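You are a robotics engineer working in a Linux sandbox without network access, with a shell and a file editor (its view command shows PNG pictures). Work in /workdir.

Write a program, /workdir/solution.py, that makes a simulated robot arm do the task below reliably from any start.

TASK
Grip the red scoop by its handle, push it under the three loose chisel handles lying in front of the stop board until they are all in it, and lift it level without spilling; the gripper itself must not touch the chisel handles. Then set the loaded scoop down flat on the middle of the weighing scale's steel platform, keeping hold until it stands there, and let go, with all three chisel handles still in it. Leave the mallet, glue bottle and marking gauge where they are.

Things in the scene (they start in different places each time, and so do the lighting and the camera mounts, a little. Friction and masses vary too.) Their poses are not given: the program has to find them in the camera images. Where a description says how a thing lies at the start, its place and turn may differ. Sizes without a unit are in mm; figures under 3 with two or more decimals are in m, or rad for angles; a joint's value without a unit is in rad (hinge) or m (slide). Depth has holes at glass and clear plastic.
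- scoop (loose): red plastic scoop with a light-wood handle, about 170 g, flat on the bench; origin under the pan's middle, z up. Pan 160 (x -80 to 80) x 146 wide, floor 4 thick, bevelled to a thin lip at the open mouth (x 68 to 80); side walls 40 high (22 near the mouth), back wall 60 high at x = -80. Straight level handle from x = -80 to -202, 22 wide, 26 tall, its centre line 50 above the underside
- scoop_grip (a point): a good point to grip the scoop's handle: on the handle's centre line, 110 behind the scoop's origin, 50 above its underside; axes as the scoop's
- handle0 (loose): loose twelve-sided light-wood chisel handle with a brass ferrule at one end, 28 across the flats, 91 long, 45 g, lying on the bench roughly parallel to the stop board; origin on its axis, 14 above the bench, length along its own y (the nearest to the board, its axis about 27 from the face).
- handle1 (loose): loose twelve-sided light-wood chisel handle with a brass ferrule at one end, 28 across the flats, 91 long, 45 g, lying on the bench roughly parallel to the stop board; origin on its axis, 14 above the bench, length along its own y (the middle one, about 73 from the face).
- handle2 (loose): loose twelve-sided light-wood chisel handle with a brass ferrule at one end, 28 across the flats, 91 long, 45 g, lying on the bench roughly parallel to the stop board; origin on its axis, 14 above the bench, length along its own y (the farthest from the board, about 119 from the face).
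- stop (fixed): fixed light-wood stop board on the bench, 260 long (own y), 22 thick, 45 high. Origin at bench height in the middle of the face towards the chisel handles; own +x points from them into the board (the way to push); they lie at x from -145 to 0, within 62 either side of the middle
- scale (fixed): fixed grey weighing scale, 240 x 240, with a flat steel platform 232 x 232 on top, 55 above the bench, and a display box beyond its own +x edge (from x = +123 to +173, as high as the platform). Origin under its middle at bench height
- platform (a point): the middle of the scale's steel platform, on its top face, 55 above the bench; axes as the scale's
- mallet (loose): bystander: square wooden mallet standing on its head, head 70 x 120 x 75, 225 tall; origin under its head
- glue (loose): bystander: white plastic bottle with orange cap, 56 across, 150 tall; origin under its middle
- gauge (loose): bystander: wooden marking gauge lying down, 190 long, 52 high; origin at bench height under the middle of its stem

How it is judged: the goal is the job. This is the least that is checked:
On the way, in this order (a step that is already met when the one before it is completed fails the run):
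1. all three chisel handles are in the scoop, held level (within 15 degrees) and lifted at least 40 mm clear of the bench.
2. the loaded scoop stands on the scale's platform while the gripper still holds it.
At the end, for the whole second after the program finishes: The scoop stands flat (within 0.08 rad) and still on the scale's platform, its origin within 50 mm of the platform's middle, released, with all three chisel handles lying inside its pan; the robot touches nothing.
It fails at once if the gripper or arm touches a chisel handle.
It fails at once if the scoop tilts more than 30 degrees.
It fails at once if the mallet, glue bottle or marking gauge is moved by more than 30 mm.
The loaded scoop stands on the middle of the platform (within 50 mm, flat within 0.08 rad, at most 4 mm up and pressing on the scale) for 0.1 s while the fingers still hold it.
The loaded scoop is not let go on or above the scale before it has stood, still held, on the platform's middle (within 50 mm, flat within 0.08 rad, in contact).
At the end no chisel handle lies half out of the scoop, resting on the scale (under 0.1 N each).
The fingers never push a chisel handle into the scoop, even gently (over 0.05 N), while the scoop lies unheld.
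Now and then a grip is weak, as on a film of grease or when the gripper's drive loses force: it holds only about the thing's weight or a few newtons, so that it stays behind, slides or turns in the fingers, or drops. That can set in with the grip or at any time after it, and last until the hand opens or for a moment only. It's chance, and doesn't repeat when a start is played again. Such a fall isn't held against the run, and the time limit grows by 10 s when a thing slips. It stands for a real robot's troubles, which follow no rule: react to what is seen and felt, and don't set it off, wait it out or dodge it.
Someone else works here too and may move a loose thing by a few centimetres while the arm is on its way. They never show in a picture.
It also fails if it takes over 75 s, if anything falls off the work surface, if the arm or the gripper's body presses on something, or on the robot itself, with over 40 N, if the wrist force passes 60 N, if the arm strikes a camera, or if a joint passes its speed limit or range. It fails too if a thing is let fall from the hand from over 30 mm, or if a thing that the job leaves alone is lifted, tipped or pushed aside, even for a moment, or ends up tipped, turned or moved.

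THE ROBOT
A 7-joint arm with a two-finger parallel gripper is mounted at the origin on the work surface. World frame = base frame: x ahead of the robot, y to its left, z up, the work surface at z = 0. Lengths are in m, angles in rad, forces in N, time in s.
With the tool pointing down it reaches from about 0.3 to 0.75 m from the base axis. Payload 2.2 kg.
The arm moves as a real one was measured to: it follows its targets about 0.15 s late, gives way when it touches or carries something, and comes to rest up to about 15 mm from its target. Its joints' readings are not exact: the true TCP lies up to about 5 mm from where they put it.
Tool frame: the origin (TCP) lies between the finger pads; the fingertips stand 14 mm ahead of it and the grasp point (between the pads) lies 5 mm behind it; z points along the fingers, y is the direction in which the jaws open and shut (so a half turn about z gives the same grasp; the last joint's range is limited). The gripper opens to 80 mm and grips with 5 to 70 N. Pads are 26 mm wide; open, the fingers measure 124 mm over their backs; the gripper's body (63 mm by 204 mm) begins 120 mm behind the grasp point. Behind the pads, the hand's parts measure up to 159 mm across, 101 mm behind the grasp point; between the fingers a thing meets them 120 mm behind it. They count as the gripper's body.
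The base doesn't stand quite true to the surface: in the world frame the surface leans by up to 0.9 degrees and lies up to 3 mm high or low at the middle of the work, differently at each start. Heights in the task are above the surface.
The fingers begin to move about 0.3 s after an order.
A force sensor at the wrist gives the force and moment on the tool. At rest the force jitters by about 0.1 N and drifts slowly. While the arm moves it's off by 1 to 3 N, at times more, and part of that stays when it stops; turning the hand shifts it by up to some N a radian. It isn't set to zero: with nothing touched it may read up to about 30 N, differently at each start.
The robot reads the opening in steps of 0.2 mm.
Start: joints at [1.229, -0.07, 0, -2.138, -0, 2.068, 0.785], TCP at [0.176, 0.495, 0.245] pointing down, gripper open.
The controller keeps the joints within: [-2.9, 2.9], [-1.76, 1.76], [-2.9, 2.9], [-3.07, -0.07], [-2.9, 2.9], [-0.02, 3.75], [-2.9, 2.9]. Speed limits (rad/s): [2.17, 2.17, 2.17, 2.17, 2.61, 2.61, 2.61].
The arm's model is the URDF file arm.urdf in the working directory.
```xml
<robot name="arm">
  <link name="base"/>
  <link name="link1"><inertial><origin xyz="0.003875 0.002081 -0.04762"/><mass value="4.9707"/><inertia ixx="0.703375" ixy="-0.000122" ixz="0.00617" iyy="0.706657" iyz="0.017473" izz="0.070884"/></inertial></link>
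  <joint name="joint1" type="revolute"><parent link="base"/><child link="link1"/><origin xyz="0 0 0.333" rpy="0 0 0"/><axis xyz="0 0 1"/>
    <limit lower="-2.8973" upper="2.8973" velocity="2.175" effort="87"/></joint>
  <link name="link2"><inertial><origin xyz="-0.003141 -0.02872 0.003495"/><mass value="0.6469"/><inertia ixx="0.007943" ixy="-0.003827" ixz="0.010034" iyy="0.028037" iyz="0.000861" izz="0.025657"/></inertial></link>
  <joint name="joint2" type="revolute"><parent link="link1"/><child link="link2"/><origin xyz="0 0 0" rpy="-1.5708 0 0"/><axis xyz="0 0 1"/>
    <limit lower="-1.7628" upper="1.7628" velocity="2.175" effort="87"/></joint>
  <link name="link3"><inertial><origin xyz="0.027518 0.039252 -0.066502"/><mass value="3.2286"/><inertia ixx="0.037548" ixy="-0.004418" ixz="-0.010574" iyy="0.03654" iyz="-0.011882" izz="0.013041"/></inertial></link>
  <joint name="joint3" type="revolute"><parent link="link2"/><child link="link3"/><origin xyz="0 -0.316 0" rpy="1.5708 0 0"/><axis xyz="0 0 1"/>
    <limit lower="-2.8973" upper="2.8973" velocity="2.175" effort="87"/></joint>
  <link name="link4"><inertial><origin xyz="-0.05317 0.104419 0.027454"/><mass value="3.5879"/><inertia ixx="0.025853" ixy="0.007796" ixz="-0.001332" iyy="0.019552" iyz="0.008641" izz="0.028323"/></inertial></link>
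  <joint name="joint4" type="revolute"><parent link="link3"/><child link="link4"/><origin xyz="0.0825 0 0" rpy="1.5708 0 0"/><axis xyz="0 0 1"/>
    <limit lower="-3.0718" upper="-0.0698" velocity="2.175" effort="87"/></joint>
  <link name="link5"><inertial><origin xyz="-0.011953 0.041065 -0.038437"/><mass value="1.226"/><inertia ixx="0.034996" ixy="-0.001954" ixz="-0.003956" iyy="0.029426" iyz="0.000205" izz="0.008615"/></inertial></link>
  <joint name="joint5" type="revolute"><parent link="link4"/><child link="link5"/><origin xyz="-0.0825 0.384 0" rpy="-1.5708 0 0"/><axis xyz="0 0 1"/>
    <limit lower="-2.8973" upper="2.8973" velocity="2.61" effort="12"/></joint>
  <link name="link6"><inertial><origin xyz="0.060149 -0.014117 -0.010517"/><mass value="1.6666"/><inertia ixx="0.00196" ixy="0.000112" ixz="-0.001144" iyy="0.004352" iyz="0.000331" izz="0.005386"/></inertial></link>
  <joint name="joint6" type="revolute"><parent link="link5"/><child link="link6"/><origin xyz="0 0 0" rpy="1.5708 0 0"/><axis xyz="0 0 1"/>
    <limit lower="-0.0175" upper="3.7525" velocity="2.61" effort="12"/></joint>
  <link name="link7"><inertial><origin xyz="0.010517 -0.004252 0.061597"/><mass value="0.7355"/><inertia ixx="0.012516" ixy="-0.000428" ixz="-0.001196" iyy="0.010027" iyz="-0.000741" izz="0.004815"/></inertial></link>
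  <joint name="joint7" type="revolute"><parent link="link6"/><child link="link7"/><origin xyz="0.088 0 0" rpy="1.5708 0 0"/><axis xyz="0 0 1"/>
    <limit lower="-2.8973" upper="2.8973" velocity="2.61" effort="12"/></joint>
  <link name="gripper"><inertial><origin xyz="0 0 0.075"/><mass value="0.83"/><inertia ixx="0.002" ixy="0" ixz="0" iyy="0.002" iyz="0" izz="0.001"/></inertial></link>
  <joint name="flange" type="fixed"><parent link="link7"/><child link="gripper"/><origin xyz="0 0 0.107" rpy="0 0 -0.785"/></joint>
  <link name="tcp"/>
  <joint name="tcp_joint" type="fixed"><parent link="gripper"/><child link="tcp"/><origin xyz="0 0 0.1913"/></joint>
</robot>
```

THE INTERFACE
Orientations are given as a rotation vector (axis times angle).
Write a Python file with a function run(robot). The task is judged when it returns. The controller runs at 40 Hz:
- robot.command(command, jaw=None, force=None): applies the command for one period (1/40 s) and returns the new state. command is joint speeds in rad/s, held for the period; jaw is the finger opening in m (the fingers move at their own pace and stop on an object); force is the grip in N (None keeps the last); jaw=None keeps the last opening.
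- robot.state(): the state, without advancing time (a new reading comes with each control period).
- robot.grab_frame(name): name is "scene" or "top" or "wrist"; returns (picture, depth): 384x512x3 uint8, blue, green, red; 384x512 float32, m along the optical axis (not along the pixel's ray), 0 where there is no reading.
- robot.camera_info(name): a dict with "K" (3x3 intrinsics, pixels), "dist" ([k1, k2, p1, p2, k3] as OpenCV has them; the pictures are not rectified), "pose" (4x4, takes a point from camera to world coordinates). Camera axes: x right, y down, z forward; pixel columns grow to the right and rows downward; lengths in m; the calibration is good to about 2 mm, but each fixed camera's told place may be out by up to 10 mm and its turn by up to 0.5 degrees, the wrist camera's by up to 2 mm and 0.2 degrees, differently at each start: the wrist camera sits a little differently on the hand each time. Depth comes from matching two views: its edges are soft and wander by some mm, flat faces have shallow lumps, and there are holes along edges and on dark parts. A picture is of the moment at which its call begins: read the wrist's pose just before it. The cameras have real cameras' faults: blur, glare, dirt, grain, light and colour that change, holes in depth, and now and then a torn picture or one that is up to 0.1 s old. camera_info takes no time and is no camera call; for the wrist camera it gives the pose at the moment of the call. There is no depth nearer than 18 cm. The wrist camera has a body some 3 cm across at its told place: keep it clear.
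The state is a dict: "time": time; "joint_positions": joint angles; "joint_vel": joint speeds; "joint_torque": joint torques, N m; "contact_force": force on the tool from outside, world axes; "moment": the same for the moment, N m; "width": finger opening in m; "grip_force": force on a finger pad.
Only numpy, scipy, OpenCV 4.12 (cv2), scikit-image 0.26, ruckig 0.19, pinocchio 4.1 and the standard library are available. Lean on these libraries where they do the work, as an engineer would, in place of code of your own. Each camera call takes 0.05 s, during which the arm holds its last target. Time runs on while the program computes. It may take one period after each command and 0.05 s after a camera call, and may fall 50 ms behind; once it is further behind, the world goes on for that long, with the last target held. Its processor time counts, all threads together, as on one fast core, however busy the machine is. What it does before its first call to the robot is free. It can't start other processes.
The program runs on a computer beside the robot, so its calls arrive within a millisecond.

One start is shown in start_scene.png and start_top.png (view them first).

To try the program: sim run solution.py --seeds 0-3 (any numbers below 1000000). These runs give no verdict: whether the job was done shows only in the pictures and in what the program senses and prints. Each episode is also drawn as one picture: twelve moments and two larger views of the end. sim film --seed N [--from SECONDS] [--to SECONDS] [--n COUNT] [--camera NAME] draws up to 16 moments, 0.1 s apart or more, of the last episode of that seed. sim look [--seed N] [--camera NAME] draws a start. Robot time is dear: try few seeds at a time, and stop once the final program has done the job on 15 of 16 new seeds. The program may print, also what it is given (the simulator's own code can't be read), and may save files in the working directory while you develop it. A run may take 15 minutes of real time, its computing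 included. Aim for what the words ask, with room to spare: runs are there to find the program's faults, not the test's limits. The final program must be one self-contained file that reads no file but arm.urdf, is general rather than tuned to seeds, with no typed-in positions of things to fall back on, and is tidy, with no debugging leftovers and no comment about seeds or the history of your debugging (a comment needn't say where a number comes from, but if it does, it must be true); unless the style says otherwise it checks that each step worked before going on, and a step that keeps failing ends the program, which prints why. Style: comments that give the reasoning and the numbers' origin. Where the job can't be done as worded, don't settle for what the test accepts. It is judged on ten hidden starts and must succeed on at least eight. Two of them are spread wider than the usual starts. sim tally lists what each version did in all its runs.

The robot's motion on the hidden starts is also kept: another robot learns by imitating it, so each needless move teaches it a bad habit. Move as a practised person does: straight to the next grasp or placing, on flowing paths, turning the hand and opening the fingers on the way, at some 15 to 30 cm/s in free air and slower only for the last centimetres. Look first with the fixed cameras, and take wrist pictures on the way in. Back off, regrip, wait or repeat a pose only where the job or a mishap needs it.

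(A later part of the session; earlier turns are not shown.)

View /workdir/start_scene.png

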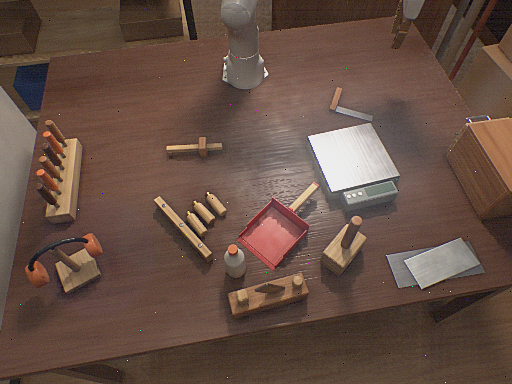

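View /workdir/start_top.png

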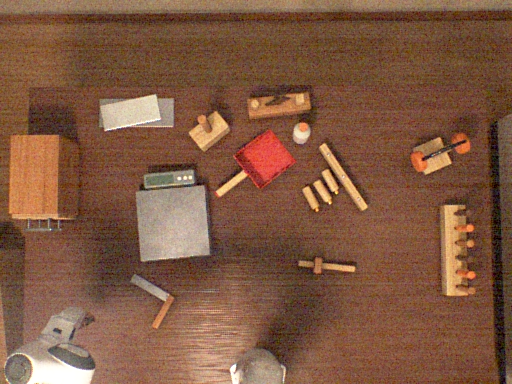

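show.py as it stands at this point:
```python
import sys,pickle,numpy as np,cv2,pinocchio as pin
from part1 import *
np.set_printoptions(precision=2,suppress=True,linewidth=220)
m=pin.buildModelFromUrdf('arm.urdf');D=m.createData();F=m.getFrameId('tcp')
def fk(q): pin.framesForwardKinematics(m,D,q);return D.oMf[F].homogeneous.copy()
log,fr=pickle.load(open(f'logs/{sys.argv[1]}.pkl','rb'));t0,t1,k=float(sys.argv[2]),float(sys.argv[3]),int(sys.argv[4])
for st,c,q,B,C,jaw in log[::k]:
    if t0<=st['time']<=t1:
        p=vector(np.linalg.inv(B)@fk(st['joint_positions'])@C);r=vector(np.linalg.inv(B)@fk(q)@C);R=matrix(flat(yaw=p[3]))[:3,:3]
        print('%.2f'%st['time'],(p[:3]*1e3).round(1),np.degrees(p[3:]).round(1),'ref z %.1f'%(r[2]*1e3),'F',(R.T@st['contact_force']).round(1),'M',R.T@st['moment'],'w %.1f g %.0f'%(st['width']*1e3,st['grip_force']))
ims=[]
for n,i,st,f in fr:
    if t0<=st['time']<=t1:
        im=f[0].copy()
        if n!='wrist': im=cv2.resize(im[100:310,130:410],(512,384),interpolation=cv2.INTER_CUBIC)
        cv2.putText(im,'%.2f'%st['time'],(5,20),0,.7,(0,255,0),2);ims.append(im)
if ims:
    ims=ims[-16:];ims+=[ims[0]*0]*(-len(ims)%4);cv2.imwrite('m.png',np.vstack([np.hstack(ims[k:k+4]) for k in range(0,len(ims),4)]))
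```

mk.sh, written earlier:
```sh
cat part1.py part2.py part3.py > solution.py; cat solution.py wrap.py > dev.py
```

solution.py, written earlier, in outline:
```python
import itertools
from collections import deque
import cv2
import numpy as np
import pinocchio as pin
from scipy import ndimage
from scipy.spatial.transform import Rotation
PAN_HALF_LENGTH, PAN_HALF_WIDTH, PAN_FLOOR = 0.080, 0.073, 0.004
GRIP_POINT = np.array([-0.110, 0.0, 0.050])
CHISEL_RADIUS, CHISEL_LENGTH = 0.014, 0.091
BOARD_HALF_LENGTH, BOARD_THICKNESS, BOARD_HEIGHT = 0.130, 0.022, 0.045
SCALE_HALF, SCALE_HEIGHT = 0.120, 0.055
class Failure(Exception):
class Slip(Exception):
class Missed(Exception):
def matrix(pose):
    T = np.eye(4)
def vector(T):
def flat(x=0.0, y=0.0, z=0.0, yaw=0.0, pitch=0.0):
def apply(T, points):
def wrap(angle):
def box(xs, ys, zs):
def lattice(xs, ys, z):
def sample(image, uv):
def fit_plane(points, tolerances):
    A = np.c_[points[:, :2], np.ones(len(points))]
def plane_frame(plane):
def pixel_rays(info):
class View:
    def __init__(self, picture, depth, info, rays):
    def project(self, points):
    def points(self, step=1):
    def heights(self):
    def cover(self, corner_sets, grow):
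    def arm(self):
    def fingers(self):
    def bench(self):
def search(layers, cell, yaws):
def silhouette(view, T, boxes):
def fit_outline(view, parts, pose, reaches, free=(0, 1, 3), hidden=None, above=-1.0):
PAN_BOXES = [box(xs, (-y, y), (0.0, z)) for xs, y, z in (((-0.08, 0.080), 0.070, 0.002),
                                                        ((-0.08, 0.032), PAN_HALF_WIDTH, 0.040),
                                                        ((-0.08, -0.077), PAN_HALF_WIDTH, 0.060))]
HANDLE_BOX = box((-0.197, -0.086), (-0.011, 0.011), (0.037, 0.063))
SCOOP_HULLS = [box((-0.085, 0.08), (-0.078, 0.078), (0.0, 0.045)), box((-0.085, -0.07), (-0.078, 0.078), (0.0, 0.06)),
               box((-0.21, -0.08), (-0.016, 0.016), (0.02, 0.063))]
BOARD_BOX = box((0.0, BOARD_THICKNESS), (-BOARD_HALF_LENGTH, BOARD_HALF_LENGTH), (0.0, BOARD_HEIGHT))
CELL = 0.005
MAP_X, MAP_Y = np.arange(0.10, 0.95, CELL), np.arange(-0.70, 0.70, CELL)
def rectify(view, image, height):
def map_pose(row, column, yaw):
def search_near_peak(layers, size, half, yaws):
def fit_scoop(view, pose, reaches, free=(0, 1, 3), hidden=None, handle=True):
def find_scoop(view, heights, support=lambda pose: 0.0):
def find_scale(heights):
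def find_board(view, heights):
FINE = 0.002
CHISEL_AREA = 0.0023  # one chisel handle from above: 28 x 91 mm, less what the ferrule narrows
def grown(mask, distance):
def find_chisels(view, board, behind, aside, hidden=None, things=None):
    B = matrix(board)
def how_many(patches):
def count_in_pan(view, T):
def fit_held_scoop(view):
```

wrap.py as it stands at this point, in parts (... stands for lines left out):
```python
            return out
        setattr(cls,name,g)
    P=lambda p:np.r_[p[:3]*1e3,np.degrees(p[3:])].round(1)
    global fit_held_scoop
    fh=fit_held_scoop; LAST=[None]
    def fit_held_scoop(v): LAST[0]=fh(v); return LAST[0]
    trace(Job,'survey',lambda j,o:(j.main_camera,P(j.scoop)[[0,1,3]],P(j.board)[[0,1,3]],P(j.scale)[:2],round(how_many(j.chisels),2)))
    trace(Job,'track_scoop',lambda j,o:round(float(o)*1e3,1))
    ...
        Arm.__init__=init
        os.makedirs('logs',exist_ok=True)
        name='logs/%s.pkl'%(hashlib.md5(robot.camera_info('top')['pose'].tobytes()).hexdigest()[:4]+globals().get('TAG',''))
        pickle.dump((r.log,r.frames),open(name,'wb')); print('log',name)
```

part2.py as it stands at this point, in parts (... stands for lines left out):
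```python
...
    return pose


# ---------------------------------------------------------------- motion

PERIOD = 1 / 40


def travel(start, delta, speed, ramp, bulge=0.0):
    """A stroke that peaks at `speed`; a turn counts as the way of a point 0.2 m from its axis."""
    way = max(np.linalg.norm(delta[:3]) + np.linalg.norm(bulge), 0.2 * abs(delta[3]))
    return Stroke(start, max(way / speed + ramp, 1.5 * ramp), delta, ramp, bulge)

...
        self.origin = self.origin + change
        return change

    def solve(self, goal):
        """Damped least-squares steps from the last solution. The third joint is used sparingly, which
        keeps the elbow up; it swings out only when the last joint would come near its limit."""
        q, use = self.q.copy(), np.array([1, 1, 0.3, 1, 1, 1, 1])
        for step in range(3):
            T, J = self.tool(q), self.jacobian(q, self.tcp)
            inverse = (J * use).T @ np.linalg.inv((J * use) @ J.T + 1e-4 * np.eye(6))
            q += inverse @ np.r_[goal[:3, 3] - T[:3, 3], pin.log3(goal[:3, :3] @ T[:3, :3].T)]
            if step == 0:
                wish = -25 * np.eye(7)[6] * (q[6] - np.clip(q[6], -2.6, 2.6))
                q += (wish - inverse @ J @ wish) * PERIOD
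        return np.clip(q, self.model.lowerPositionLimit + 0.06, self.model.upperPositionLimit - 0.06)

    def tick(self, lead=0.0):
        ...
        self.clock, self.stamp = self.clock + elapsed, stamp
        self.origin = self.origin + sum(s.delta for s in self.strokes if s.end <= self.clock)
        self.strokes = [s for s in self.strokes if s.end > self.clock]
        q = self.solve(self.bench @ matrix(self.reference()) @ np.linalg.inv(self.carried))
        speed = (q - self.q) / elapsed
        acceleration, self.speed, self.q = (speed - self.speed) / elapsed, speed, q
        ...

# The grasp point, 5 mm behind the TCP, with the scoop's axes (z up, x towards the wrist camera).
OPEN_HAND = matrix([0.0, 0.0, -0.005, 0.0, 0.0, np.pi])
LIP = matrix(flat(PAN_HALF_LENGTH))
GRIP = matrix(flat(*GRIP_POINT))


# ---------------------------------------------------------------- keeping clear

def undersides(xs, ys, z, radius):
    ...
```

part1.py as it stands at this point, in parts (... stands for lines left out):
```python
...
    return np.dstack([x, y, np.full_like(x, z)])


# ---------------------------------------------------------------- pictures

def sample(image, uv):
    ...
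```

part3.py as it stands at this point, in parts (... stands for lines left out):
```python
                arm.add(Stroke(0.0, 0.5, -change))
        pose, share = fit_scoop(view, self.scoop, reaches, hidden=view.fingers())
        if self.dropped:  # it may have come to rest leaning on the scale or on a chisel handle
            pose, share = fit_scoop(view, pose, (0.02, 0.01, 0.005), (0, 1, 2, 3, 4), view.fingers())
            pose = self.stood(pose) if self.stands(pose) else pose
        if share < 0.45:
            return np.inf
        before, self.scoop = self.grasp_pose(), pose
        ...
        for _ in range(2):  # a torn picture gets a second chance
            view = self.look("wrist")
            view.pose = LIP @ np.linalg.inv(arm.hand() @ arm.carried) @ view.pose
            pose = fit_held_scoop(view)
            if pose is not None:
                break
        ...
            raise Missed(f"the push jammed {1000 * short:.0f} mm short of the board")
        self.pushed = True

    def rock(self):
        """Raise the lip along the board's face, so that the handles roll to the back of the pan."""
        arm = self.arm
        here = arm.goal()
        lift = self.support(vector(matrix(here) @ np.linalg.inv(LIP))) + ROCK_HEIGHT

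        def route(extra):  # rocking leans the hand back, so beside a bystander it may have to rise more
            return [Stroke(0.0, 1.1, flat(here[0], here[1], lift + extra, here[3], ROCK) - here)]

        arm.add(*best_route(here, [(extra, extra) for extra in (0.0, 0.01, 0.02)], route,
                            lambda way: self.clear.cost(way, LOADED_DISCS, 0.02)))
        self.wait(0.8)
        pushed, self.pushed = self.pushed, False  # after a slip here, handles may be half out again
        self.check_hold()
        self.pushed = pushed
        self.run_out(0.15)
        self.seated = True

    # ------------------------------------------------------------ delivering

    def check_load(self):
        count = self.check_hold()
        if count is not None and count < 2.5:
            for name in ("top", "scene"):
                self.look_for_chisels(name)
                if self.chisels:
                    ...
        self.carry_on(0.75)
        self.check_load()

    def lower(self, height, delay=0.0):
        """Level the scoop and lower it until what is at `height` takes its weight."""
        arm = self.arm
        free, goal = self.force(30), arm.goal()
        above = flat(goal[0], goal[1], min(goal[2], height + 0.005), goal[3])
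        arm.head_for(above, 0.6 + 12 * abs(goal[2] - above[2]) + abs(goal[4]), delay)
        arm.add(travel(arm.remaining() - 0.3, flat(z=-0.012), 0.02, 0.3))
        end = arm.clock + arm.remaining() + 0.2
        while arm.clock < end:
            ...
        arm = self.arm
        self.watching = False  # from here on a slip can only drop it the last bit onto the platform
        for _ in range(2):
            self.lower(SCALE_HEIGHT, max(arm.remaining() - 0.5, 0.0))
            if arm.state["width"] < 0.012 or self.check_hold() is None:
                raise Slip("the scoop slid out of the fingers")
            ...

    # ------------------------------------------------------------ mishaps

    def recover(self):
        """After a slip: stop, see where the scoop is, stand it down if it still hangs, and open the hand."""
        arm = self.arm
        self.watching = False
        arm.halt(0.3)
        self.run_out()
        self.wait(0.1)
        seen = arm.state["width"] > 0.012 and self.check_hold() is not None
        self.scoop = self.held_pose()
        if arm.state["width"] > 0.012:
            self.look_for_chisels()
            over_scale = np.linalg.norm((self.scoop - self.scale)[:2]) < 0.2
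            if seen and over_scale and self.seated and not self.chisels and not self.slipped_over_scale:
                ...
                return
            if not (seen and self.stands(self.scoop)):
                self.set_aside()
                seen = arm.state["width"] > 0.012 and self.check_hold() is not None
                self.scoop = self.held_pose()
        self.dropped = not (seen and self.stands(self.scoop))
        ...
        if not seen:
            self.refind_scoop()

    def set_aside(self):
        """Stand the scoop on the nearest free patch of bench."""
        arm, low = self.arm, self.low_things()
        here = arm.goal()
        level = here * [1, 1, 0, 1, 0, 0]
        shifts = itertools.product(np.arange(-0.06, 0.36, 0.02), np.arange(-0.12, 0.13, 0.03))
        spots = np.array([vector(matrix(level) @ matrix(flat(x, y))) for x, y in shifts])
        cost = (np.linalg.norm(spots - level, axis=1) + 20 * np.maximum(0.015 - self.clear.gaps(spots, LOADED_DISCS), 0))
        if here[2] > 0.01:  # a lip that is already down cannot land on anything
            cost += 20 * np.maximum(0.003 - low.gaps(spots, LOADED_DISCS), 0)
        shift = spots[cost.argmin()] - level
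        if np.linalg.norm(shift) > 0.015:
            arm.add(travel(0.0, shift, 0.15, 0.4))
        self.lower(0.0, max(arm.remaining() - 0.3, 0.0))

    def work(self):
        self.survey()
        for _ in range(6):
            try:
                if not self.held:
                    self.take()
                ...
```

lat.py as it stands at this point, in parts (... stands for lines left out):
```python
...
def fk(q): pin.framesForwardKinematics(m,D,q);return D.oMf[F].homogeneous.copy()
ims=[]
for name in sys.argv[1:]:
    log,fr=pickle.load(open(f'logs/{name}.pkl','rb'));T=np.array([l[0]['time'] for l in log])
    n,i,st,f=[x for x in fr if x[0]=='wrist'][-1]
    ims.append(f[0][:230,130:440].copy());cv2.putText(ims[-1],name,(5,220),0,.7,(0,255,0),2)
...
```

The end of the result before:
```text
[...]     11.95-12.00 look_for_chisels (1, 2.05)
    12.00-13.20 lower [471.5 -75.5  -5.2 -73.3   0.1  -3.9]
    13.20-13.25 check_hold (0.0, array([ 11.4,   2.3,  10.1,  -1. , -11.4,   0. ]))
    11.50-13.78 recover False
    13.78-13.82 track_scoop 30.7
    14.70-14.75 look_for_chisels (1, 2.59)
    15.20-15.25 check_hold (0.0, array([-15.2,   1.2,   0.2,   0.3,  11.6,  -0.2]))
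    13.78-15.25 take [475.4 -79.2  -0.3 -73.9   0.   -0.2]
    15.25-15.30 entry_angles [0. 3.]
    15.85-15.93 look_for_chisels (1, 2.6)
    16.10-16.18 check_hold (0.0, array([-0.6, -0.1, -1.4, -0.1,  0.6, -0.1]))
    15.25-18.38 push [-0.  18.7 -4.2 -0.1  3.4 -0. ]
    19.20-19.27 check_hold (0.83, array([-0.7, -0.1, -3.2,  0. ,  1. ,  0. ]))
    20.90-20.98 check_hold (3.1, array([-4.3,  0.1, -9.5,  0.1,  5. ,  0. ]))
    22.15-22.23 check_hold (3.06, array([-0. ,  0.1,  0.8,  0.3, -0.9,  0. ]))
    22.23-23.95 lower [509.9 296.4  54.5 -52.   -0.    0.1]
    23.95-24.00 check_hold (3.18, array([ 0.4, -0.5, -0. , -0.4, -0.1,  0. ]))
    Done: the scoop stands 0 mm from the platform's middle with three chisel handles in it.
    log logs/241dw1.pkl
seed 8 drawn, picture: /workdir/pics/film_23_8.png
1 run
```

```bash
cd /workdir; python3 show.py a5abd1 11.4 14.6 4; python3 show.py 241dw1 11.3 16 3; sim film --seed 8 --from 11.3 --to 16 --n 16
```

View /workdir/m.png

```text
11.40 [ 599.8 -260.1   83.7] [-89.4  -4.9   0. ] ref z 84.1 F [-7.7  3.   2.8] M [-0.21  0.52 -0.36] w 19.7 g 70
11.50 [ 601.  -239.    85.5] [-87.9  -4.2   0.1] ref z 84.2 F [-7.2  3.7  2.7] M [-0.04  0.36 -0.29] w 19.7 g 70
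11.60 [ 599.9 -214.2   84.3] [-86.5  -3.7  -0. ] ref z 84.2 F [-7.5  4.1  2.8] M [-0.11  0.44 -0.32] w 19.7 g 70
11.75 [ 599.1 -174.7   78.9] [-84.4  -2.7  -0. ] ref z 79.2 F [-9.2  3.6  4.5] M [-0.09  0.3  -0.33] w 24.6 g 0
11.85 [ 600.1 -150.1   81.3] [-82.9  -3.    0.2] ref z 79.4 F [-8.1  4.1  5.1] M [-0.09  0.27 -0.31] w 25.8 g 0
11.95 [ 598.9 -128.5   82.3] [-81.6  -3.    0.1] ref z 79.5 F [-8.6  5.   5.5] M [-0.09  0.38 -0.32] w 25.9 g 0
12.05 [ 596.9 -114.1   81.4] [-80.8  -2.9  -0. ] ref z 79.5 F [-9.2  4.4  4.5] M [-0.15  0.37 -0.35] w 23.9 g 0
12.30 [ 597.6 -103.6   80.5] [-79.9  -2.9  -0.1] ref z 79.4 F [-7.1  4.5  4.6] M [-0.13  0.19 -0.32] w 1.9 g 0
12.40 [ 597.5 -103.6   80.5] [-79.9  -2.9  -0.1] ref z 78.7 F [-7.4  4.8  5.2] M [-0.09  0.23 -0.31] w 0.5 g 0
12.50 [ 597.9 -104.1   80.4] [-80.   -2.9  -0. ] ref z 76.7 F [-7.7  4.5  5.4] M [-0.11  0.26 -0.32] w 0.5 g 0
12.60 [ 599.2 -105.1   79.2] [-80.1  -3.    0.3] ref z 73.1 F [-8.1  4.8  5.4] M [-0.09  0.24 -0.34] w 0.5 g 0
12.70 [ 598.7 -106.8   75.8] [-80.2  -3.    0.4] ref z 67.5 F [-7.5  5.   5.2] M [-0.11  0.21 -0.34] w 0.5 g 0
12.80 [ 596.9 -107.7   70.3] [-80.5  -2.8   0.2] ref z 60.3 F [-7.9  5.2  5.1] M [-0.13  0.22 -0.33] w 0.5 g 0
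12.90 [ 596.3 -107.4   63.8] [-80.5  -2.5   0. ] ref z 51.6 F [-8.1  5.   5.3] M [-0.11  0.2  -0.34] w 0.5 g 0
13.00 [ 596.8 -106.5   56.4] [-80.4  -2.2   0. ] ref z 42.1 F [-7.9  4.9  5. ] M [-0.09  0.22 -0.31] w 0.5 g 0
13.10 [ 597.4 -106.1   47.8] [-80.3  -1.8   0.1] ref z 32.6 F [-8.   4.5  5.2] M [-0.1   0.18 -0.33] w 0.5 g 0
13.20 [ 597.6 -106.2   38.3] [-80.3  -1.4   0.1] ref z 24.0 F [-8.1  4.1  5.2] M [-0.09  0.17 -0.31] w 0.5 g 0
13.30 [ 598.2 -105.2   29.6] [-80.2  -0.9   0.1] ref z 16.8 F [-9.3  4.6  8.1] M [-0.14  0.69 -0.33] w 0.5 g 2
13.40 [ 598.9 -103.    22.9] [-80.2  -0.4   0.2] ref z 11.3 F [-10.    4.6   7.9] M [-0.09  0.66 -0.34] w 0.5 g 2
13.50 [ 599.1 -103.    16.9] [-80.2  -0.2   0.2] ref z 7.7 F [-10.    4.9   8.2] M [-0.07  0.62 -0.34] w 0.5 g 2
13.60 [ 598.9 -104.8   11.2] [-80.2  -0.1   0.2] ref z 5.4 F [-8.7  4.8  7.3] M [-0.1   0.52 -0.32] w 0.5 g 1
13.70 [ 598.7 -106.1    7.1] [-80.2  -0.1   0.1] ref z 3.4 F [-9.8  2.6 14.7] M [-0.84  0.54 -0.38] w 0.5 g 7
13.80 [ 598.7 -106.     7. ] [-80.2  -0.1   0.1] ref z 1.4 F [-9.8  2.8 13.1] M [-0.72  0.64 -0.34] w 0.5 g 6
13.90 [ 598.6 -105.8    6.8] [-80.3  -0.    0.1] ref z -0.6 F [-9.2  3.6 13.2] M [-0.49  0.43 -0.34] w 0.5 g 5
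14.00 [ 598.5 -105.7    6.1] [-80.3   0.    0.2] ref z -2.6 F [-9.2  2.6 16.9] M [-0.8   0.34 -0.36] w 0.5 g 7
14.10 [ 598.6 -105.6    5.6] [-80.3   0.1   0.2] ref z -4.6 F [-8.6  1.8 19.8] M [-1.01  0.17 -0.35] w 0.5 g 8
14.20 [ 596.7 -107.1   -0.4] [-80.3  -0.    0.1] ref z -2.4 F [-7.8  3.4  8. ] M [-0.44  0.07 -0.36] w 0.5 g 1
14.30 [ 592.5 -109.4   -7.2] [-80.3  -0.2  -0.5] ref z 4.1 F [-8.4  3.9  3. ] M [-0.18  0.11 -0.33] w 0.5 g 0
14.40 [561.   78.7  45. ] [-80.5  -1.4  -0.6] ref z 56.5 F [-8.3  4.4  4.7] M [-0.06  0.14 -0.31] w 0.5 g 0
14.50 [563.4  79.3  46.7] [-80.4  -1.4  -0.3] ref z 56.5 F [-7.7  4.3  4.5] M [-0.12  0.11 -0.32] w 0.5 g 0
14.60 [566.5  80.2  49.4] [-80.4  -1.4   0.1] ref z 56.5 F [-7.7  4.9  4.6] M [-0.16  0.12 -0.32] w 0.5 g 0
11.30 [ 456.7 -287.3   77.3] [-88.4  -9.8  -0.2] ref z 81.8 F [-3.9  2.2  1.5] M [0.15 0.83 0.01] w 19.7 g 70
11.38 [ 458.3 -280.5   78.8] [-87.8  -7.9  -0.2] ref z 83.0 F [-2.2  2.4  0.9] M [0.18 0.72 0.02] w 19.7 g 70
11.45 [ 460.  -271.4   80.3] [-87.   -6.3  -0.2] ref z 83.7 F [-3.1  1.6  0.9] M [0.13 0.57 0.01] w 19.7 g 70
11.53 [ 462.6 -259.4   82.3] [-86.2  -5.1  -0.1] ref z 84.1 F [-2.   2.9  2.1] M [0.13 0.28 0.02] w 21.6 g 5
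11.60 [ 465.5 -244.5   84.5] [-85.3  -4.4  -0.1] ref z 84.3 F [-3.3  2.5  3.1] M [0.16 0.29 0.01] w 21.6 g 5
11.68 [ 469.1 -227.2   85.3] [-84.1  -3.9  -0. ] ref z 84.4 F [-4.6  2.3  2.2] M [ 0.12  0.6  -0.02] w 21.6 g 5
11.75 [ 472.2 -212.4   85.9] [-83.1  -3.6   0.1] ref z 84.5 F [-5.7  1.9  3.6] M [0.05 0.58 0.06] w 21.6 g 5
11.82 [ 474.5 -202.7   86. ] [-82.5  -3.6   0.1] ref z 84.5 F [-4.8  2.   2.8] M [0.14 0.48 0.01] w 21.6 g 5
11.90 [ 476.2 -197.2   85.9] [-81.9  -3.6   0.1] ref z 84.5 F [-4.7  1.8  2.8] M [0.15 0.43 0.  ] w 21.6 g 5
12.07 [ 470.6 -158.1   -2.6] [-81.9  21.8   0.1] ref z -3.9 F [-4.   1.9  2.8] M [ 0.13  0.35 -0.  ] w 21.6 g 5
12.15 [ 470.  -158.1   -2.8] [-82.   21.8   0.1] ref z -3.9 F [-3.8  1.9  3.5] M [0.23 0.34 0.03] w 21.6 g 5
12.22 [ 469.2 -158.3   -3.3] [-82.1  21.4   0. ] ref z -3.9 F [-3.6  2.3  3.5] M [0.17 0.32 0.03] w 21.6 g 5
12.30 [ 469.2 -158.3   -4. ] [-82.2  20.4   0.1] ref z -3.9 F [-3.7  1.8  4.2] M [0.15 0.36 0.01] w 21.6 g 5
12.38 [ 469.3 -158.5   -4.7] [-82.2  18.9   0. ] ref z -3.9 F [-3.5  2.1  4. ] M [0.15 0.42 0.02] w 21.6 g 5
12.45 [ 469.2 -159.1   -4.9] [-82.2  16.7  -0.1] ref z -3.9 F [-2.9  2.5  4.8] M [0.15 0.47 0.01] w 21.6 g 5
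12.53 [ 469.  -160.    -4.8] [-82.3  13.9  -0.2] ref z -3.9 F [-4.3  2.3  3.3] M [0.29 0.65 0.06] w 21.6 g 5
12.60 [ 468.7 -160.6   -3.9] [-82.4  10.7  -0.3] ref z -4.1 F [-3.6  1.9  2.5] M [ 0.21  0.69 -0.  ] w 21.6 g 5
12.68 [ 473.5 -159.4   -3.2] [-80.8   7.6  -0.5] ref z -4.5 F [-4.9  1.4  2.5] M [ 0.14  0.92 -0.08] w 21.6 g 5
12.75 [ 481.3 -156.6   -3.7] [-78.    5.   -1.4] ref z -5.2 F [-4.9  2.1  2.3] M [ 0.23  0.99 -0.02] w 21.6 g 5
12.82 [ 485.9 -154.3   -4.6] [-76.1   3.   -2.3] ref z -6.2 F [-5.1  2.1  2.4] M [ 0.25  1.07 -0.05] w 21.6 g 5
12.90 [ 489.9 -152.8   -6. ] [-74.5   1.6  -3.1] ref z -7.5 F [-4.7  2.6  2.8] M [ 0.28  0.98 -0.09] w 21.6 g 5
12.97 [ 492.6 -151.3   -7.2] [-73.7   1.   -3.6] ref z -8.9 F [-4.8  1.9  7.3] M [ 0.03  0.58 -0.13] w 21.8 g 5
13.05 [ 493.8 -150.8   -7.3] [-73.4   0.7  -3.8] ref z -9.3 F [-5.2  1.9  8. ] M [ 0.08  0.67 -0.15] w 22.0 g 5
13.12 [ 494.4 -151.2   -6.5] [-73.3   0.4  -3.9] ref z -9.0 F [-5.6  2.2  7.6] M [ 0.19  0.75 -0.08] w 22.0 g 5
13.20 [ 494.5 -152.2   -5.4] [-73.3   0.1  -3.9] ref z -8.9 F [-5.8  2.5  7.4] M [0.34 0.82 0.01] w 22.0 g 5
13.32 [442.5  32.4  55.3] [-71.2 -25.8  -4.6] ref z 52.5 F [-5.6  2.5  9.4] M [ 0.28  0.53 -0.01] w 18.2 g 70
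13.40 [442.6  32.4  55.3] [-71.3 -25.8  -4.5] ref z 52.5 F [-5.5  2.2  9.9] M [0.27 0.45 0.02] w 18.2 g 70
13.47 [442.8  32.5  55.1] [-71.7 -25.7  -4.4] ref z 52.5 F [-5.7  2.  11.6] M [ 0.13  0.3  -0.02] w 18.2 g 70
13.55 [443.2  32.3  55.1] [-72.1 -25.7  -4.3] ref z 52.5 F [-5.7  2.3 11.9] M [ 0.12  0.3  -0.01] w 18.2 g 70
13.62 [443.5  32.1  55. ] [-72.5 -25.7  -4.1] ref z 52.5 F [-5.1  2.9  6.6] M [0.33 0.93 0.03] w 22.7 g 1
13.70 [442.7  30.7  52.7] [-73.2 -25.7  -4. ] ref z 52.5 F [-4.2  2.5  3.2] M [0.28 1.03 0.01] w 29.1 g 0
13.78 [442.   28.6  49.7] [-73.9 -25.9  -3.9] ref z 52.5 F [-4.2  2.3  3.1] M [ 0.26  1.05 -0.02] w 36.5 g 0
13.90 [442.7  27.2  48. ] [-75.  -26.4  -3.5] ref z 52.1 F [-3.9  2.7  2.9] M [0.3  1.02 0.01] w 49.0 g 0
13.97 [443.1  28.   48.7] [-75.5 -26.6  -3.2] ref z 51.0 F [-4.3  2.2  2.7] M [0.25 1.1  0.  ] w 56.4 g 0
14.05 [443.7  28.8  49.9] [-76.9 -26.3  -2.5] ref z 49.0 F [-5.3  2.1  2.8] M [0.26 1.12 0.02] w 60.9 g 0
14.12 [443.9  28.6  50.4] [-78.7 -25.5  -1.4] ref z 46.1 F [-4.9  2.2  3.6] M [ 0.24  1.06 -0.01] w 61.8 g 0
14.20 [443.8  27.8  49.4] [-79.1 -24.2  -0.9] ref z 42.5 F [-4.5  2.   3.8] M [ 0.2   1.   -0.01] w 61.9 g 0
14.28 [443.9  26.9  46.8] [-78.7 -22.2  -0.7] ref z 38.7 F [-4.7  2.1  3.3] M [0.18 0.98 0.01] w 61.9 g 0
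14.35 [444.1  26.3  43.3] [-78.2 -19.9  -0.4] ref z 35.3 F [-4.5  2.3  3.7] M [ 0.17  0.86 -0.01] w 61.9 g 0
14.43 [444.2  26.   39.9] [-77.4 -17.7  -0.2] ref z 32.5 F [-3.8  2.3  3.7] M [ 0.15  0.8  -0.  ] w 61.9 g 0
14.50 [444.7  24.8  36.8] [-76.3 -15.7  -0.1] ref z 30.7 F [-4.   2.3  3.7] M [0.16 0.73 0.01] w 61.9 g 0
14.57 [445.7  22.8  34.3] [-75.3 -14.    0.1] ref z 29.7 F [-4.6  2.   3.5] M [0.16 0.67 0.02] w 61.9 g 0
14.65 [446.8  20.2  32.5] [-74.6 -12.7   0.1] ref z 29.4 F [-3.6  2.3  3.6] M [0.16 0.6  0.01] w 61.9 g 0
14.78 [446.8  16.3  30.6] [-74.1 -11.7  -0. ] ref z 29.4 F [-3.7  2.3  2.9] M [0.14 0.52 0.  ] w 58.0 g 0
14.85 [446.6  15.7  30.2] [-74.1 -11.6  -0.1] ref z 29.4 F [-3.5  2.1  3.4] M [0.16 0.49 0.01] w 51.2 g 0
14.93 [446.4  17.   30. ] [-73.9 -11.6  -0.1] ref z 29.4 F [-3.8  2.2  3.6] M [ 0.14  0.58 -0.01] w 43.8 g 0
15.00 [446.1  18.5  29.7] [-73.8 -11.6  -0.2] ref z 29.4 F [-4.1  2.1  4. ] M [0.17 0.61 0.01] w 36.3 g 0
15.07 [446.   19.2  29.6] [-73.7 -11.6  -0.2] ref z 29.4 F [-4.1  2.4  3.7] M [0.19 0.61 0.01] w 28.9 g 0
15.15 [446.   19.2  29.6] [-73.7 -11.6  -0.2] ref z 29.4 F [-3.5  2.2  4. ] M [-0.04  0.46 -0.01] w 21.3 g 4
15.32 [ 497.2 -156.1   -0.3] [-74.    0.   -0.2] ref z -0.3 F [-3.8  2.6  3.6] M [0.2  0.58 0.03] w 17.5 g 70
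15.40 [ 497.  -156.2   -0.3] [-74.1   0.   -0.2] ref z 1.6 F [-4.   2.5  3.5] M [0.2  0.58 0.07] w 17.5 g 70
15.47 [ 496.2 -155.9   -0.1] [-74.5   0.1  -0. ] ref z 5.5 F [-3.7  2.2  2.5] M [0.09 0.59 0.  ] w 17.5 g 70
15.55 [ 496.2 -154.7    1.4] [-74.7   0.2   0.2] ref z 10.7 F [-4.5  2.6  2.1] M [0.16 0.73 0.01] w 17.5 g 70
15.62 [ 496.2 -153.9    4.5] [-74.8   0.3   0.3] ref z 15.5 F [-4.6  2.6  2.3] M [0.18 0.8  0.02] w 17.5 g 70
15.70 [ 495.7 -154.4    8.6] [-74.8   0.3   0.2] ref z 18.7 F [-4.   2.6  2.3] M [0.15 0.82 0.01] w 17.5 g 70
15.78 [ 494.4 -156.9   12.7] [-75.2   0.3   0.1] ref z 19.9 F [-3.7  2.5  1.6] M [0.14 0.73 0.04] w 17.5 g 70
15.85 [ 492.7 -160.8   15.4] [-76.    0.4  -0.1] ref z 20.0 F [-3.3  2.2  2.3] M [0.14 0.81 0.01] w 17.5 g 70
15.97 [ 490.7 -170.4   19.4] [-78.4   0.5  -0.3] ref z 20.0 F [-3.7  2.   1.3] M [ 0.15  0.78 -0.  ] w 17.5 g 70
picture: /workdir/pics/part_0_8.png
```

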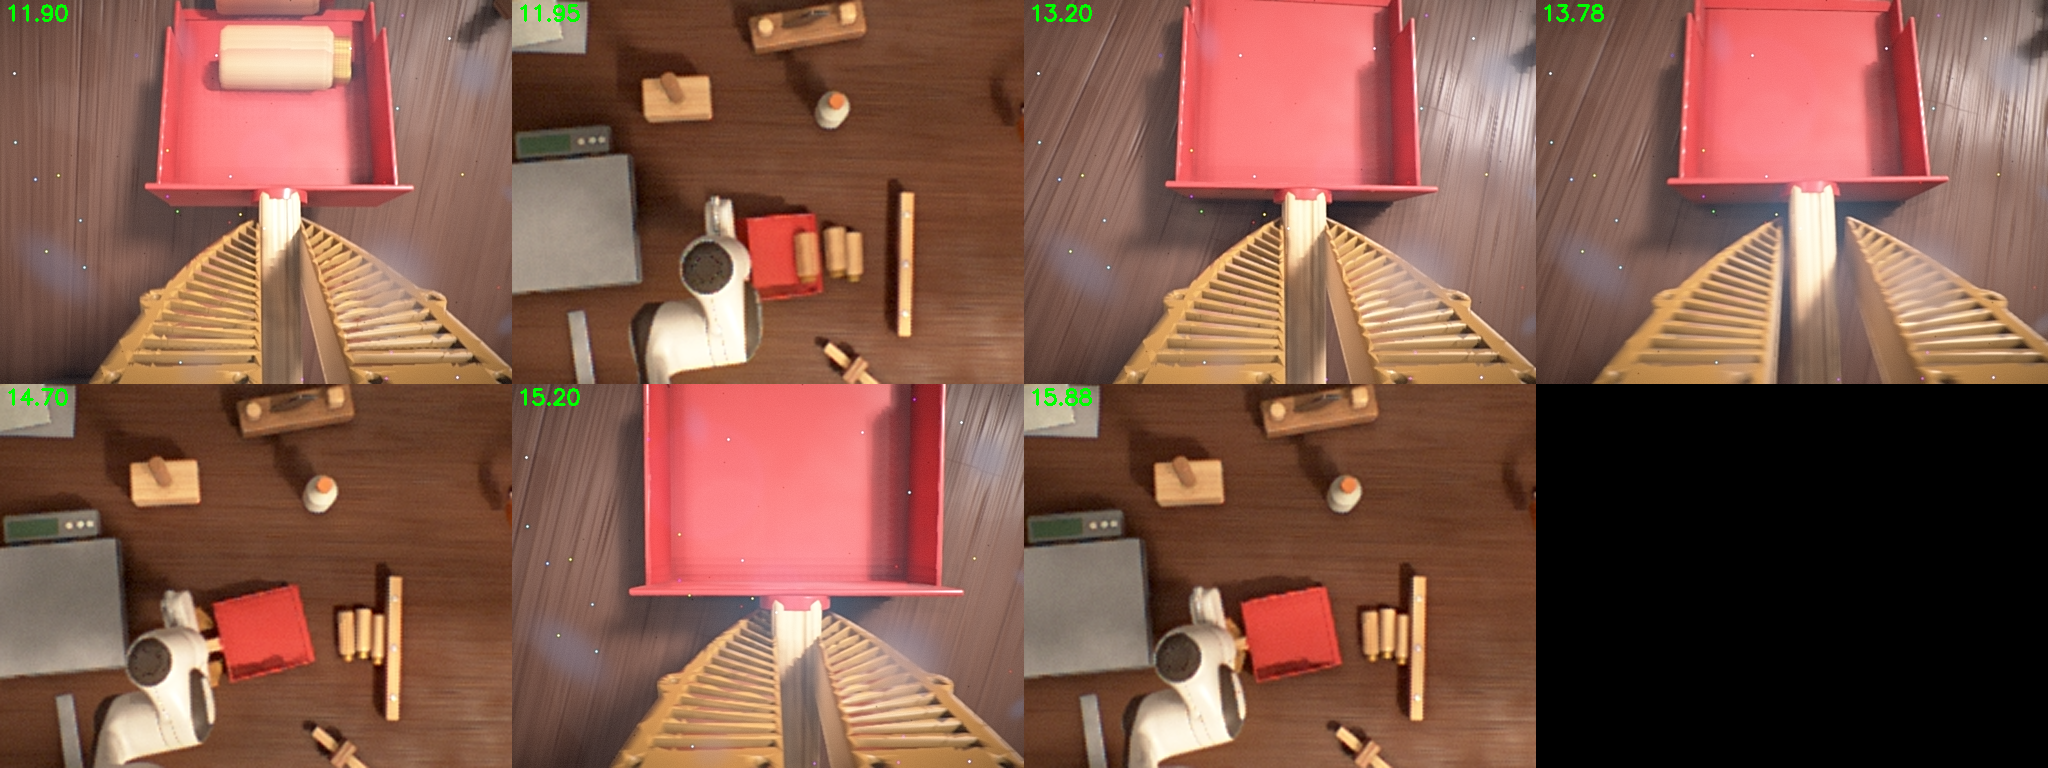

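```bash
cd /workdir; python3 - <<'E'
import pickle,glob,numpy as np
np.set_printoptions(precision=2,suppress=True,linewidth=200)
for f in sorted(glob.glob('logs/*.pkl')):
    log,_=pickle.load(open(f,'rb'));Q=np.array([l[0]['joint_positions'] for l in log]);C=np.array([l[1] for l in log]);print(f,Q.min(0),Q.max(0),abs(C).max().round(2))
E
```

```text
logs/241d.pkl [ 0.04 -0.46 -0.4  -2.64 -0.6   2.07  0.78] [ 1.23  0.29  0.   -2.    0.15  2.62  2.77] 2.09
logs/241dw1.pkl [ 0.04 -0.46 -1.44 -2.64 -0.66  2.07  0.78] [ 1.83  0.59  0.   -2.01  0.35  2.73  2.86] 2.09
logs/4826.pkl [-0.01 -0.37 -0.39 -2.52 -0.23  2.07  0.78] [ 1.23  0.29  0.14 -2.03  0.16  2.61  2.74] 2.09
logs/7e7c.pkl [ 0.1  -0.24 -0.43 -2.34 -0.17  2.03  0.78] [ 1.23  0.6   0.   -1.57  0.28  2.5   2.5 ] 2.09
logs/a130.pkl [-0.13 -0.33 -0.54 -2.45 -0.05  2.07  0.78] [ 1.23  0.68  0.   -1.68  0.42  2.52  2.7 ] 1.92
logs/a3d8.pkl [ 0.02 -0.31 -0.55 -2.41 -0.04  2.02  0.78] [ 1.23  0.74  0.   -1.54  0.4   2.46  2.66] 2.09
logs/a5ab.pkl [ 0.07 -0.39 -0.43 -2.58 -0.19  2.07  0.78] [ 1.23  0.52  0.   -1.72  0.29  2.61  2.51] 2.09
logs/a5abd1.pkl [ 0.07 -0.39 -0.43 -2.58 -0.19  2.07  0.78] [ 1.23  0.52  0.   -1.7   0.29  2.61  2.59] 2.09
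logs/ecca.pkl [ 0.15 -0.36 -0.78 -2.52 -0.48  2.07  0.78] [ 1.28  0.44  0.   -2.01  0.31  2.62  2.84] 1.96
logs/f48b.pkl [ 0.07 -0.33 -0.39 -2.54 -0.45  2.07  0.78] [ 1.23  0.39  0.   -1.96  0.19  2.78  2.08] 2.09
```

```bash
cd /workdir; python3 - <<'E'
import pickle,glob,numpy as np
np.set_printoptions(precision=2,suppress=True,linewidth=200)
log,fr=pickle.load(open('logs/a5ab.pkl','rb'));print([round(f[2]['time'],2) for f in fr])
for k,l in enumerate(log):
    if abs(l[1]).max()>1.1: print('%.2f'%l[0]['time'],l[1],(l[2]-log[k-1][2])*40)
E
```

```text
[0.0, 0.05, 2.13, 2.48, 2.88, 3.86, 3.91, 3.96, 5.06, 6.03, 6.28, 9.91, 11.58, 13.01, 14.91, 16.53]
5.06 [ 0.18  0.27 -0.01  0.44  0.14 -0.22  2.01] [ 0.2   0.29  0.02  0.46  0.2  -0.23  1.95]
5.13 [ 0.21  0.43 -0.02  0.56  0.28 -0.17  2.09] [ 0.19  0.35  0.01  0.53  0.24 -0.25  2.  ]
6.03 [-0.25  0.68 -0.11  1.05  0.35 -0.38  1.32] [-0.25  0.7  -0.12  1.06  0.36 -0.38  1.35]
6.11 [-0.24  0.57 -0.11  0.91  0.3  -0.33  1.15] [-0.25  0.64 -0.11  0.98  0.32 -0.35  1.21]
```

```bash
cd /workdir; python3 - <<'E'
def rep(a,b):
    global s
    assert s.count(a)==1,(s.count(a),a)
    s=s.replace(a,b)
def sec(a,b,new):
    global s
    i=s.index(a);j=s.index(b,i);s=s[:i]+new+s[j:]
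s=open('part2.py').read()
sec("def fit_held_scoop","# ---------------------------------------------------------------- motion",'''def fit_tilted_scoop(view, expected):
    """The scoop's full pose from a close wrist picture, or None. `expected` is a matrix."""
    fingers, (points, valid) = view.fingers(), view.points(4)
    # The floor's depth gives height and tilt best, if no chisel handles lie on it.
    points = apply(np.linalg.inv(expected), points) - [0, 0, PAN_FLOOR]
    floor = points[valid & (abs(points[..., :2] + [0.01, 0]) < [0.05, 0.05]).all(-1)]
    plane = fit_plane(floor, (0.1, 0.01, 0.003, 0.001))
    if plane is not None and np.mean(abs(floor[:, :2] @ plane[:2] + plane[2] - floor[:, 2]) < 0.0015) > 0.85:
        start = vector(expected @ plane_frame(plane))
        for reaches in ((0.012, 0.004), (0.05, 0.02, 0.008, 0.004)):
            pose, share = fit_scoop(view, start, reaches, hidden=fingers, handle=False)
            if share > 0.65:
                return pose
    # The outline alone gives the pitch to about a degree. If the scoop is not where it
    # should be, it has most likely turned lip down about the fingers.
    best, most = None, 0.65
    for dip, reaches in [(0.0, (0.012, 0.004))] + [(d, (0.03, 0.015, 0.008, 0.004)) for d in (0.15, 0.35, 0.0)]:
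        start = vector(expected @ GRIP @ matrix(flat(pitch=dip)) @ np.linalg.inv(GRIP))
        pose, share = fit_scoop(view, start, reaches, (0, 1, 2, 3, 4), fingers, handle=False)
        if share > most:
            best, most = pose, share
        if most > 0.8:
            break
    return best


''')
rep("0.2 * abs(delta[3]))","0.25 * abs(delta[3]))");rep("a point 0.2 m from","a point 0.25 m from")
rep('''    def solve(self, goal):
        """Damped least-squares steps from the last solution. The third joint is used sparingly, which
        keeps the elbow up; it swings out only when the last joint would come near its limit."""
''','''    def solve(self, pose):
        """Joints for a pose, by damped least squares from the last solution. The third joint is used
        sparingly, which keeps the elbow up; it swings out when the last joint nears its limit."""
        goal = self.bench @ matrix(pose) @ np.linalg.inv(self.carried)
''')
rep("        return np.clip(q, self.model.lowerPositionLimit + 0.06, self.model.upperPositionLimit - 0.06)","        return q")
rep("q = self.solve(self.bench @ matrix(self.reference()) @ np.linalg.inv(self.carried))","q = np.clip(self.solve(self.reference()), self.model.lowerPositionLimit + 0.08, self.model.upperPositionLimit - 0.08)")
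rep("(q[6] - np.clip(q[6], -2.6, 2.6))","np.clip(q[6] - np.clip(q[6], -2.55, 2.55), -0.2, 0.2)")
# the lip and grip frames are needed by the picture code
rep('''LIP = matrix(flat(PAN_HALF_LENGTH))
GRIP = matrix(flat(*GRIP_POINT))
''','')
open('part2.py','w').write(s)
s=open('part1.py').read()
rep('''# ---------------------------------------------------------------- pictures''','''LIP = matrix(flat(PAN_HALF_LENGTH))
GRIP = matrix(flat(*GRIP_POINT))


# ---------------------------------------------------------------- pictures''')
open('part1.py','w').write(s)
s=open('part3.py').read()
rep("pose = fit_held_scoop(view)","pose = fit_tilted_scoop(view, np.eye(4))")
rep('''            pose, share = fit_scoop(view, pose, (0.02, 0.01, 0.005), (0, 1, 2, 3, 4), view.fingers())
            pose = self.stood(pose) if self.stands(pose) else pose
''','''            leaning = fit_tilted_scoop(view, matrix(pose))
            if leaning is not None and leaning[2] - PAN_HALF_LENGTH * abs(np.sin(leaning[4])) > -0.006:
                pose, share = self.stood(leaning) if self.stands(leaning) else leaning, 1.0
''')
sec("    def rock(self)","    # ------------------------------------------------------------ delivering",'''    def rock(self):
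        """Raise the lip along the board's face, so that the handles roll to the back of the pan."""
        arm = self.arm
        here = arm.goal()
        lift = self.support(self.held_pose()) + ROCK_HEIGHT

        # Rocking leans the hand back. Beside a bystander it may have to rise more; and where leaning
        # would wind up the last joint, the turn towards the scale starts early, clear of the board.
        def route(extra, turn):
            back = PAN_HALF_WIDTH * np.sin(turn)
            return [Stroke(0.0, 1.1, flat(here[0], here[1], lift + extra, here[3], ROCK) - here),
                    Stroke(0.25, 0.85, flat(-back * np.cos(here[3]), -back * np.sin(here[3]), 0.0, turn))]

        options = [(extra + 0.05 * turn, extra, turn) for extra in (0.0, 0.01, 0.02) for turn in (0.0, 0.1, 0.2, 0.3, 0.4)]
        arm.add(*best_route(here, options, route, lambda way: self.clear.cost(way, LOADED_DISCS, 0.02)
                            + 3 * max(arm.solve(way[-1])[6] - 2.7, 0) ** 2))
        self.wait(0.8)
        pushed, self.pushed = self.pushed, False  # after a slip here, handles may be half out again
        self.check_hold()
        self.pushed = pushed
        self.run_out(0.15)
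        self.seated = True

''')
rep('''        self.wait(0.1)
        seen = arm.state["width"] > 0.012 and self.check_hold() is not None
        self.scoop = self.held_pose()
        if arm.state["width"] > 0.012:
''','''        seen = self.holds_something() and self.check_hold() is not None
        self.scoop = self.held_pose()
        if seen or self.holds_something():
''')
rep('''                seen = arm.state["width"] > 0.012 and self.check_hold() is not None
''','''                seen = self.holds_something() and self.check_hold() is not None
''')
rep('''    def recover(self):''','''    def holds_something(self):
        """Whether the fingers come to rest on something, or shut on nothing."""
        for _ in range(10):
            width = self.arm.state["width"]
            self.wait(0.1)
            if self.arm.state["width"] < 0.012:
                return False
            if abs(self.arm.state["width"] - width) < 0.001 and self.arm.state["grip_force"] > 0.5:
                break
        return True

    def recover(self):''')
sec("    def set_aside","    def work",'''    def set_aside(self):
        """Stand the scoop on the nearest free patch of bench. The hand stays upright, and the bench
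        levels the scoop: that takes only some 4 N at the lip even if the grip is sound again."""
        arm, low = self.arm, self.low_things()
        lip = arm.goal()
        grasp_point = (np.linalg.inv(arm.carried) @ OPEN_HAND)[:3, 3]
        arm.rebase(carried=OPEN_HAND @ matrix(flat(*-grasp_point)))
        level = lip * [1, 1, 0, 1, 0, 0]
        shifts = itertools.product(np.arange(-0.06, 0.36, 0.02), np.arange(-0.12, 0.13, 0.03))
        spots = np.array([vector(matrix(level) @ matrix(flat(x, y))) for x, y in shifts])
        cost = np.linalg.norm(spots - level, axis=1) + 20 * np.maximum(0.015 - self.clear.gaps(spots, LOADED_DISCS), 0)
        if lip[2] > 0.01:  # a lip that is already down cannot land on anything
            cost += 20 * np.maximum(0.003 - low.gaps(spots, LOADED_DISCS), 0)
        spot = spots[cost.argmin()]
        if np.linalg.norm(spot - level) > 0.015:
            arm.add(travel(0.0, spot - level, 0.15, 0.4))
        self.lower(spot, max(arm.remaining() - 0.3, 0.0))

''')
sec("    def lower(self","        arm.add(travel(arm.remaining() - 0.3, flat(z=-0.012)",'''    def lower(self, spot, delay):
        """Level the scoop and lower its lip to `spot`, until what is there takes its weight."""
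        arm = self.arm
        free, goal, height = self.force(30), arm.goal(), spot[2]
        above = flat(spot[0], spot[1], min(goal[2], height + 0.005), spot[3])
        arm.head_for(above, 0.6 + 12 * abs(goal[2] - above[2]) + abs(goal[4]), delay)
''')
rep("self.lower(SCALE_HEIGHT, max(arm.remaining() - 0.5, 0.0))","self.lower(arm.goal() * LEVEL + flat(z=SCALE_HEIGHT), max(arm.remaining() - 0.5, 0.0))")
open('part3.py','w').write(s)
s=open('wrap.py').read()
s=s.replace("fit_held_scoop","fit_tilted_scoop").replace("def fit_tilted_scoop(v): LAST[0]=fh(v)","def fit_tilted_scoop(*v): LAST[0]=fh(*v)")
s=s.replace("        pickle.dump(","        print('q7 max %.2f'%max(l[0]['joint_positions'][6] for l in r.log)); pickle.dump(")
open('wrap.py','w').write(s)
E
sh mk.sh; cat > t4.py <<'E'
from solution import *
import pickle,time,sys
np.set_printoptions(precision=1,suppress=True,linewidth=200)
m=pin.buildModelFromUrdf('arm.urdf');D=m.createData();F=m.getFrameId('tcp')
def fk(q): pin.framesForwardKinematics(m,D,q);return D.oMf[F].homogeneous.copy()
P=lambda p:None if p is None else np.r_[p[:3]*1e3,np.degrees(p[3:])]
for name in ('241dw1','a130','7e7c'):
  log,fr=pickle.load(open(f'logs/{name}.pkl','rb'));rays=None
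  for n,i,st,f in fr:
    if n!='wrist' or st['time']<4.6:continue
    rays=pixel_rays(i) if rays is None else rays
    t=time.process_time();v=View(*f,i,rays);v.pose=GRIP@np.linalg.inv(fk(st['joint_positions'])@OPEN_HAND)@v.pose
    p=fit_tilted_scoop(v,np.eye(4));print(name,'%.2f'%st['time'],P(p),round(time.process_time()-t,3))
E
OMP_NUM_THREADS=1 python3 t4.py
```

```text
241dw1 4.85 [ 0.6  1.3 -0.1 -0.2 -0.   0.1] 0.041
241dw1 5.62 [ 0.4  1.1 -0.4 -0.2  0.2 -0. ] 0.024
241dw1 6.60 [ 0.8  0.8 -0.3 -0.1  0.1  0. ] 0.018
241dw1 10.12 [ 0.1  0.9 -1.7 -0.1  0.7 -0.1] 0.018
241dw1 11.90 [-35.5   0.3 -53.7  -0.5  26.    0. ] 0.046
241dw1 13.20 [-20.9   2.6 -49.6  -1.4  14.7   0. ] 0.075
241dw1 13.78 [-15.6   8.1 -48.7   0.3  13.5   0. ] 0.132
241dw1 15.20 [-16.2   0.8  -3.3  -0.1  11.6  -0.1] 0.037
241dw1 16.12 [-16.9   0.4  -4.6  -0.2  12.2  -0.2] 0.039
241dw1 19.23 [-13.7   0.5  -5.3  -0.4  13.5   0. ] 0.019
241dw1 20.93 [-24.1   0.7 -12.6  -0.1  18.8   0. ] 0.023
241dw1 22.18 [-23.6   0.7 -11.7   0.1  17.2   0. ] 0.017
241dw1 23.95 [-23.2   0.3 -11.9  -0.5  17.2   0. ] 0.018
241dw1 25.60 [-11.    0.3 -59.3   0.   -0.3   0. ] 0.03
a130 5.37 [-1.3 -1.2 -4.3 -0.4 -0.5  0. ] 0.052
a130 6.64 [-1.4  2.3 -0.7  1.1  0.3  0.1] 0.012
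a130 10.04 [-3.4  2.1 -5.2  1.   2.4  0.1] 0.014
a130 11.59 [ -6.5   1.4 -12.2   0.6   4.4   0. ] 0.014
a130 13.34 [-5.5  0.1 -9.7  0.6  4.4  0. ] 0.013
a130 13.77 [-4.9  0.1 -9.9  0.3  3.5  0. ] 0.013
a130 14.59 [ -5.    0.2 -10.2   0.4   3.5   0. ] 0.014
a130 16.37 [-4.8 -0.1 -9.3  0.2  3.2  0. ] 0.013
a130 17.99 [  4.1   1.4 -77.7  -0.   -2.    0. ] 0.022
7e7c 5.19 [ 0.   1.7 -0.7  0.2  0.2  0.2] 0.014
7e7c 6.39 [ 0.4  0.3 -0.8  0.2  0.2  0.1] 0.012
7e7c 7.49 [ 0.7  0.2 -0.8  0.3  0.2  0.1] 0.012
7e7c 11.34 [ 0.  -0.2 -2.5  0.3  0.9 -0.1] 0.012
7e7c 13.02 [-2.3 -0.9 -7.6 -0.2  3.   0. ] 0.013
7e7c 13.52 [-2.5 -0.8 -7.7 -0.1  3.2  0. ] 0.013
7e7c 14.14 [-1.7 -0.6 -7.5 -0.   2.6  0. ] 0.015
7e7c 15.74 [-1.8 -0.8 -8.  -0.   2.6  0. ] 0.066
7e7c 17.37 [  1.2  -0.4 -79.5  -0.1   1.    0. ] 0.026
```

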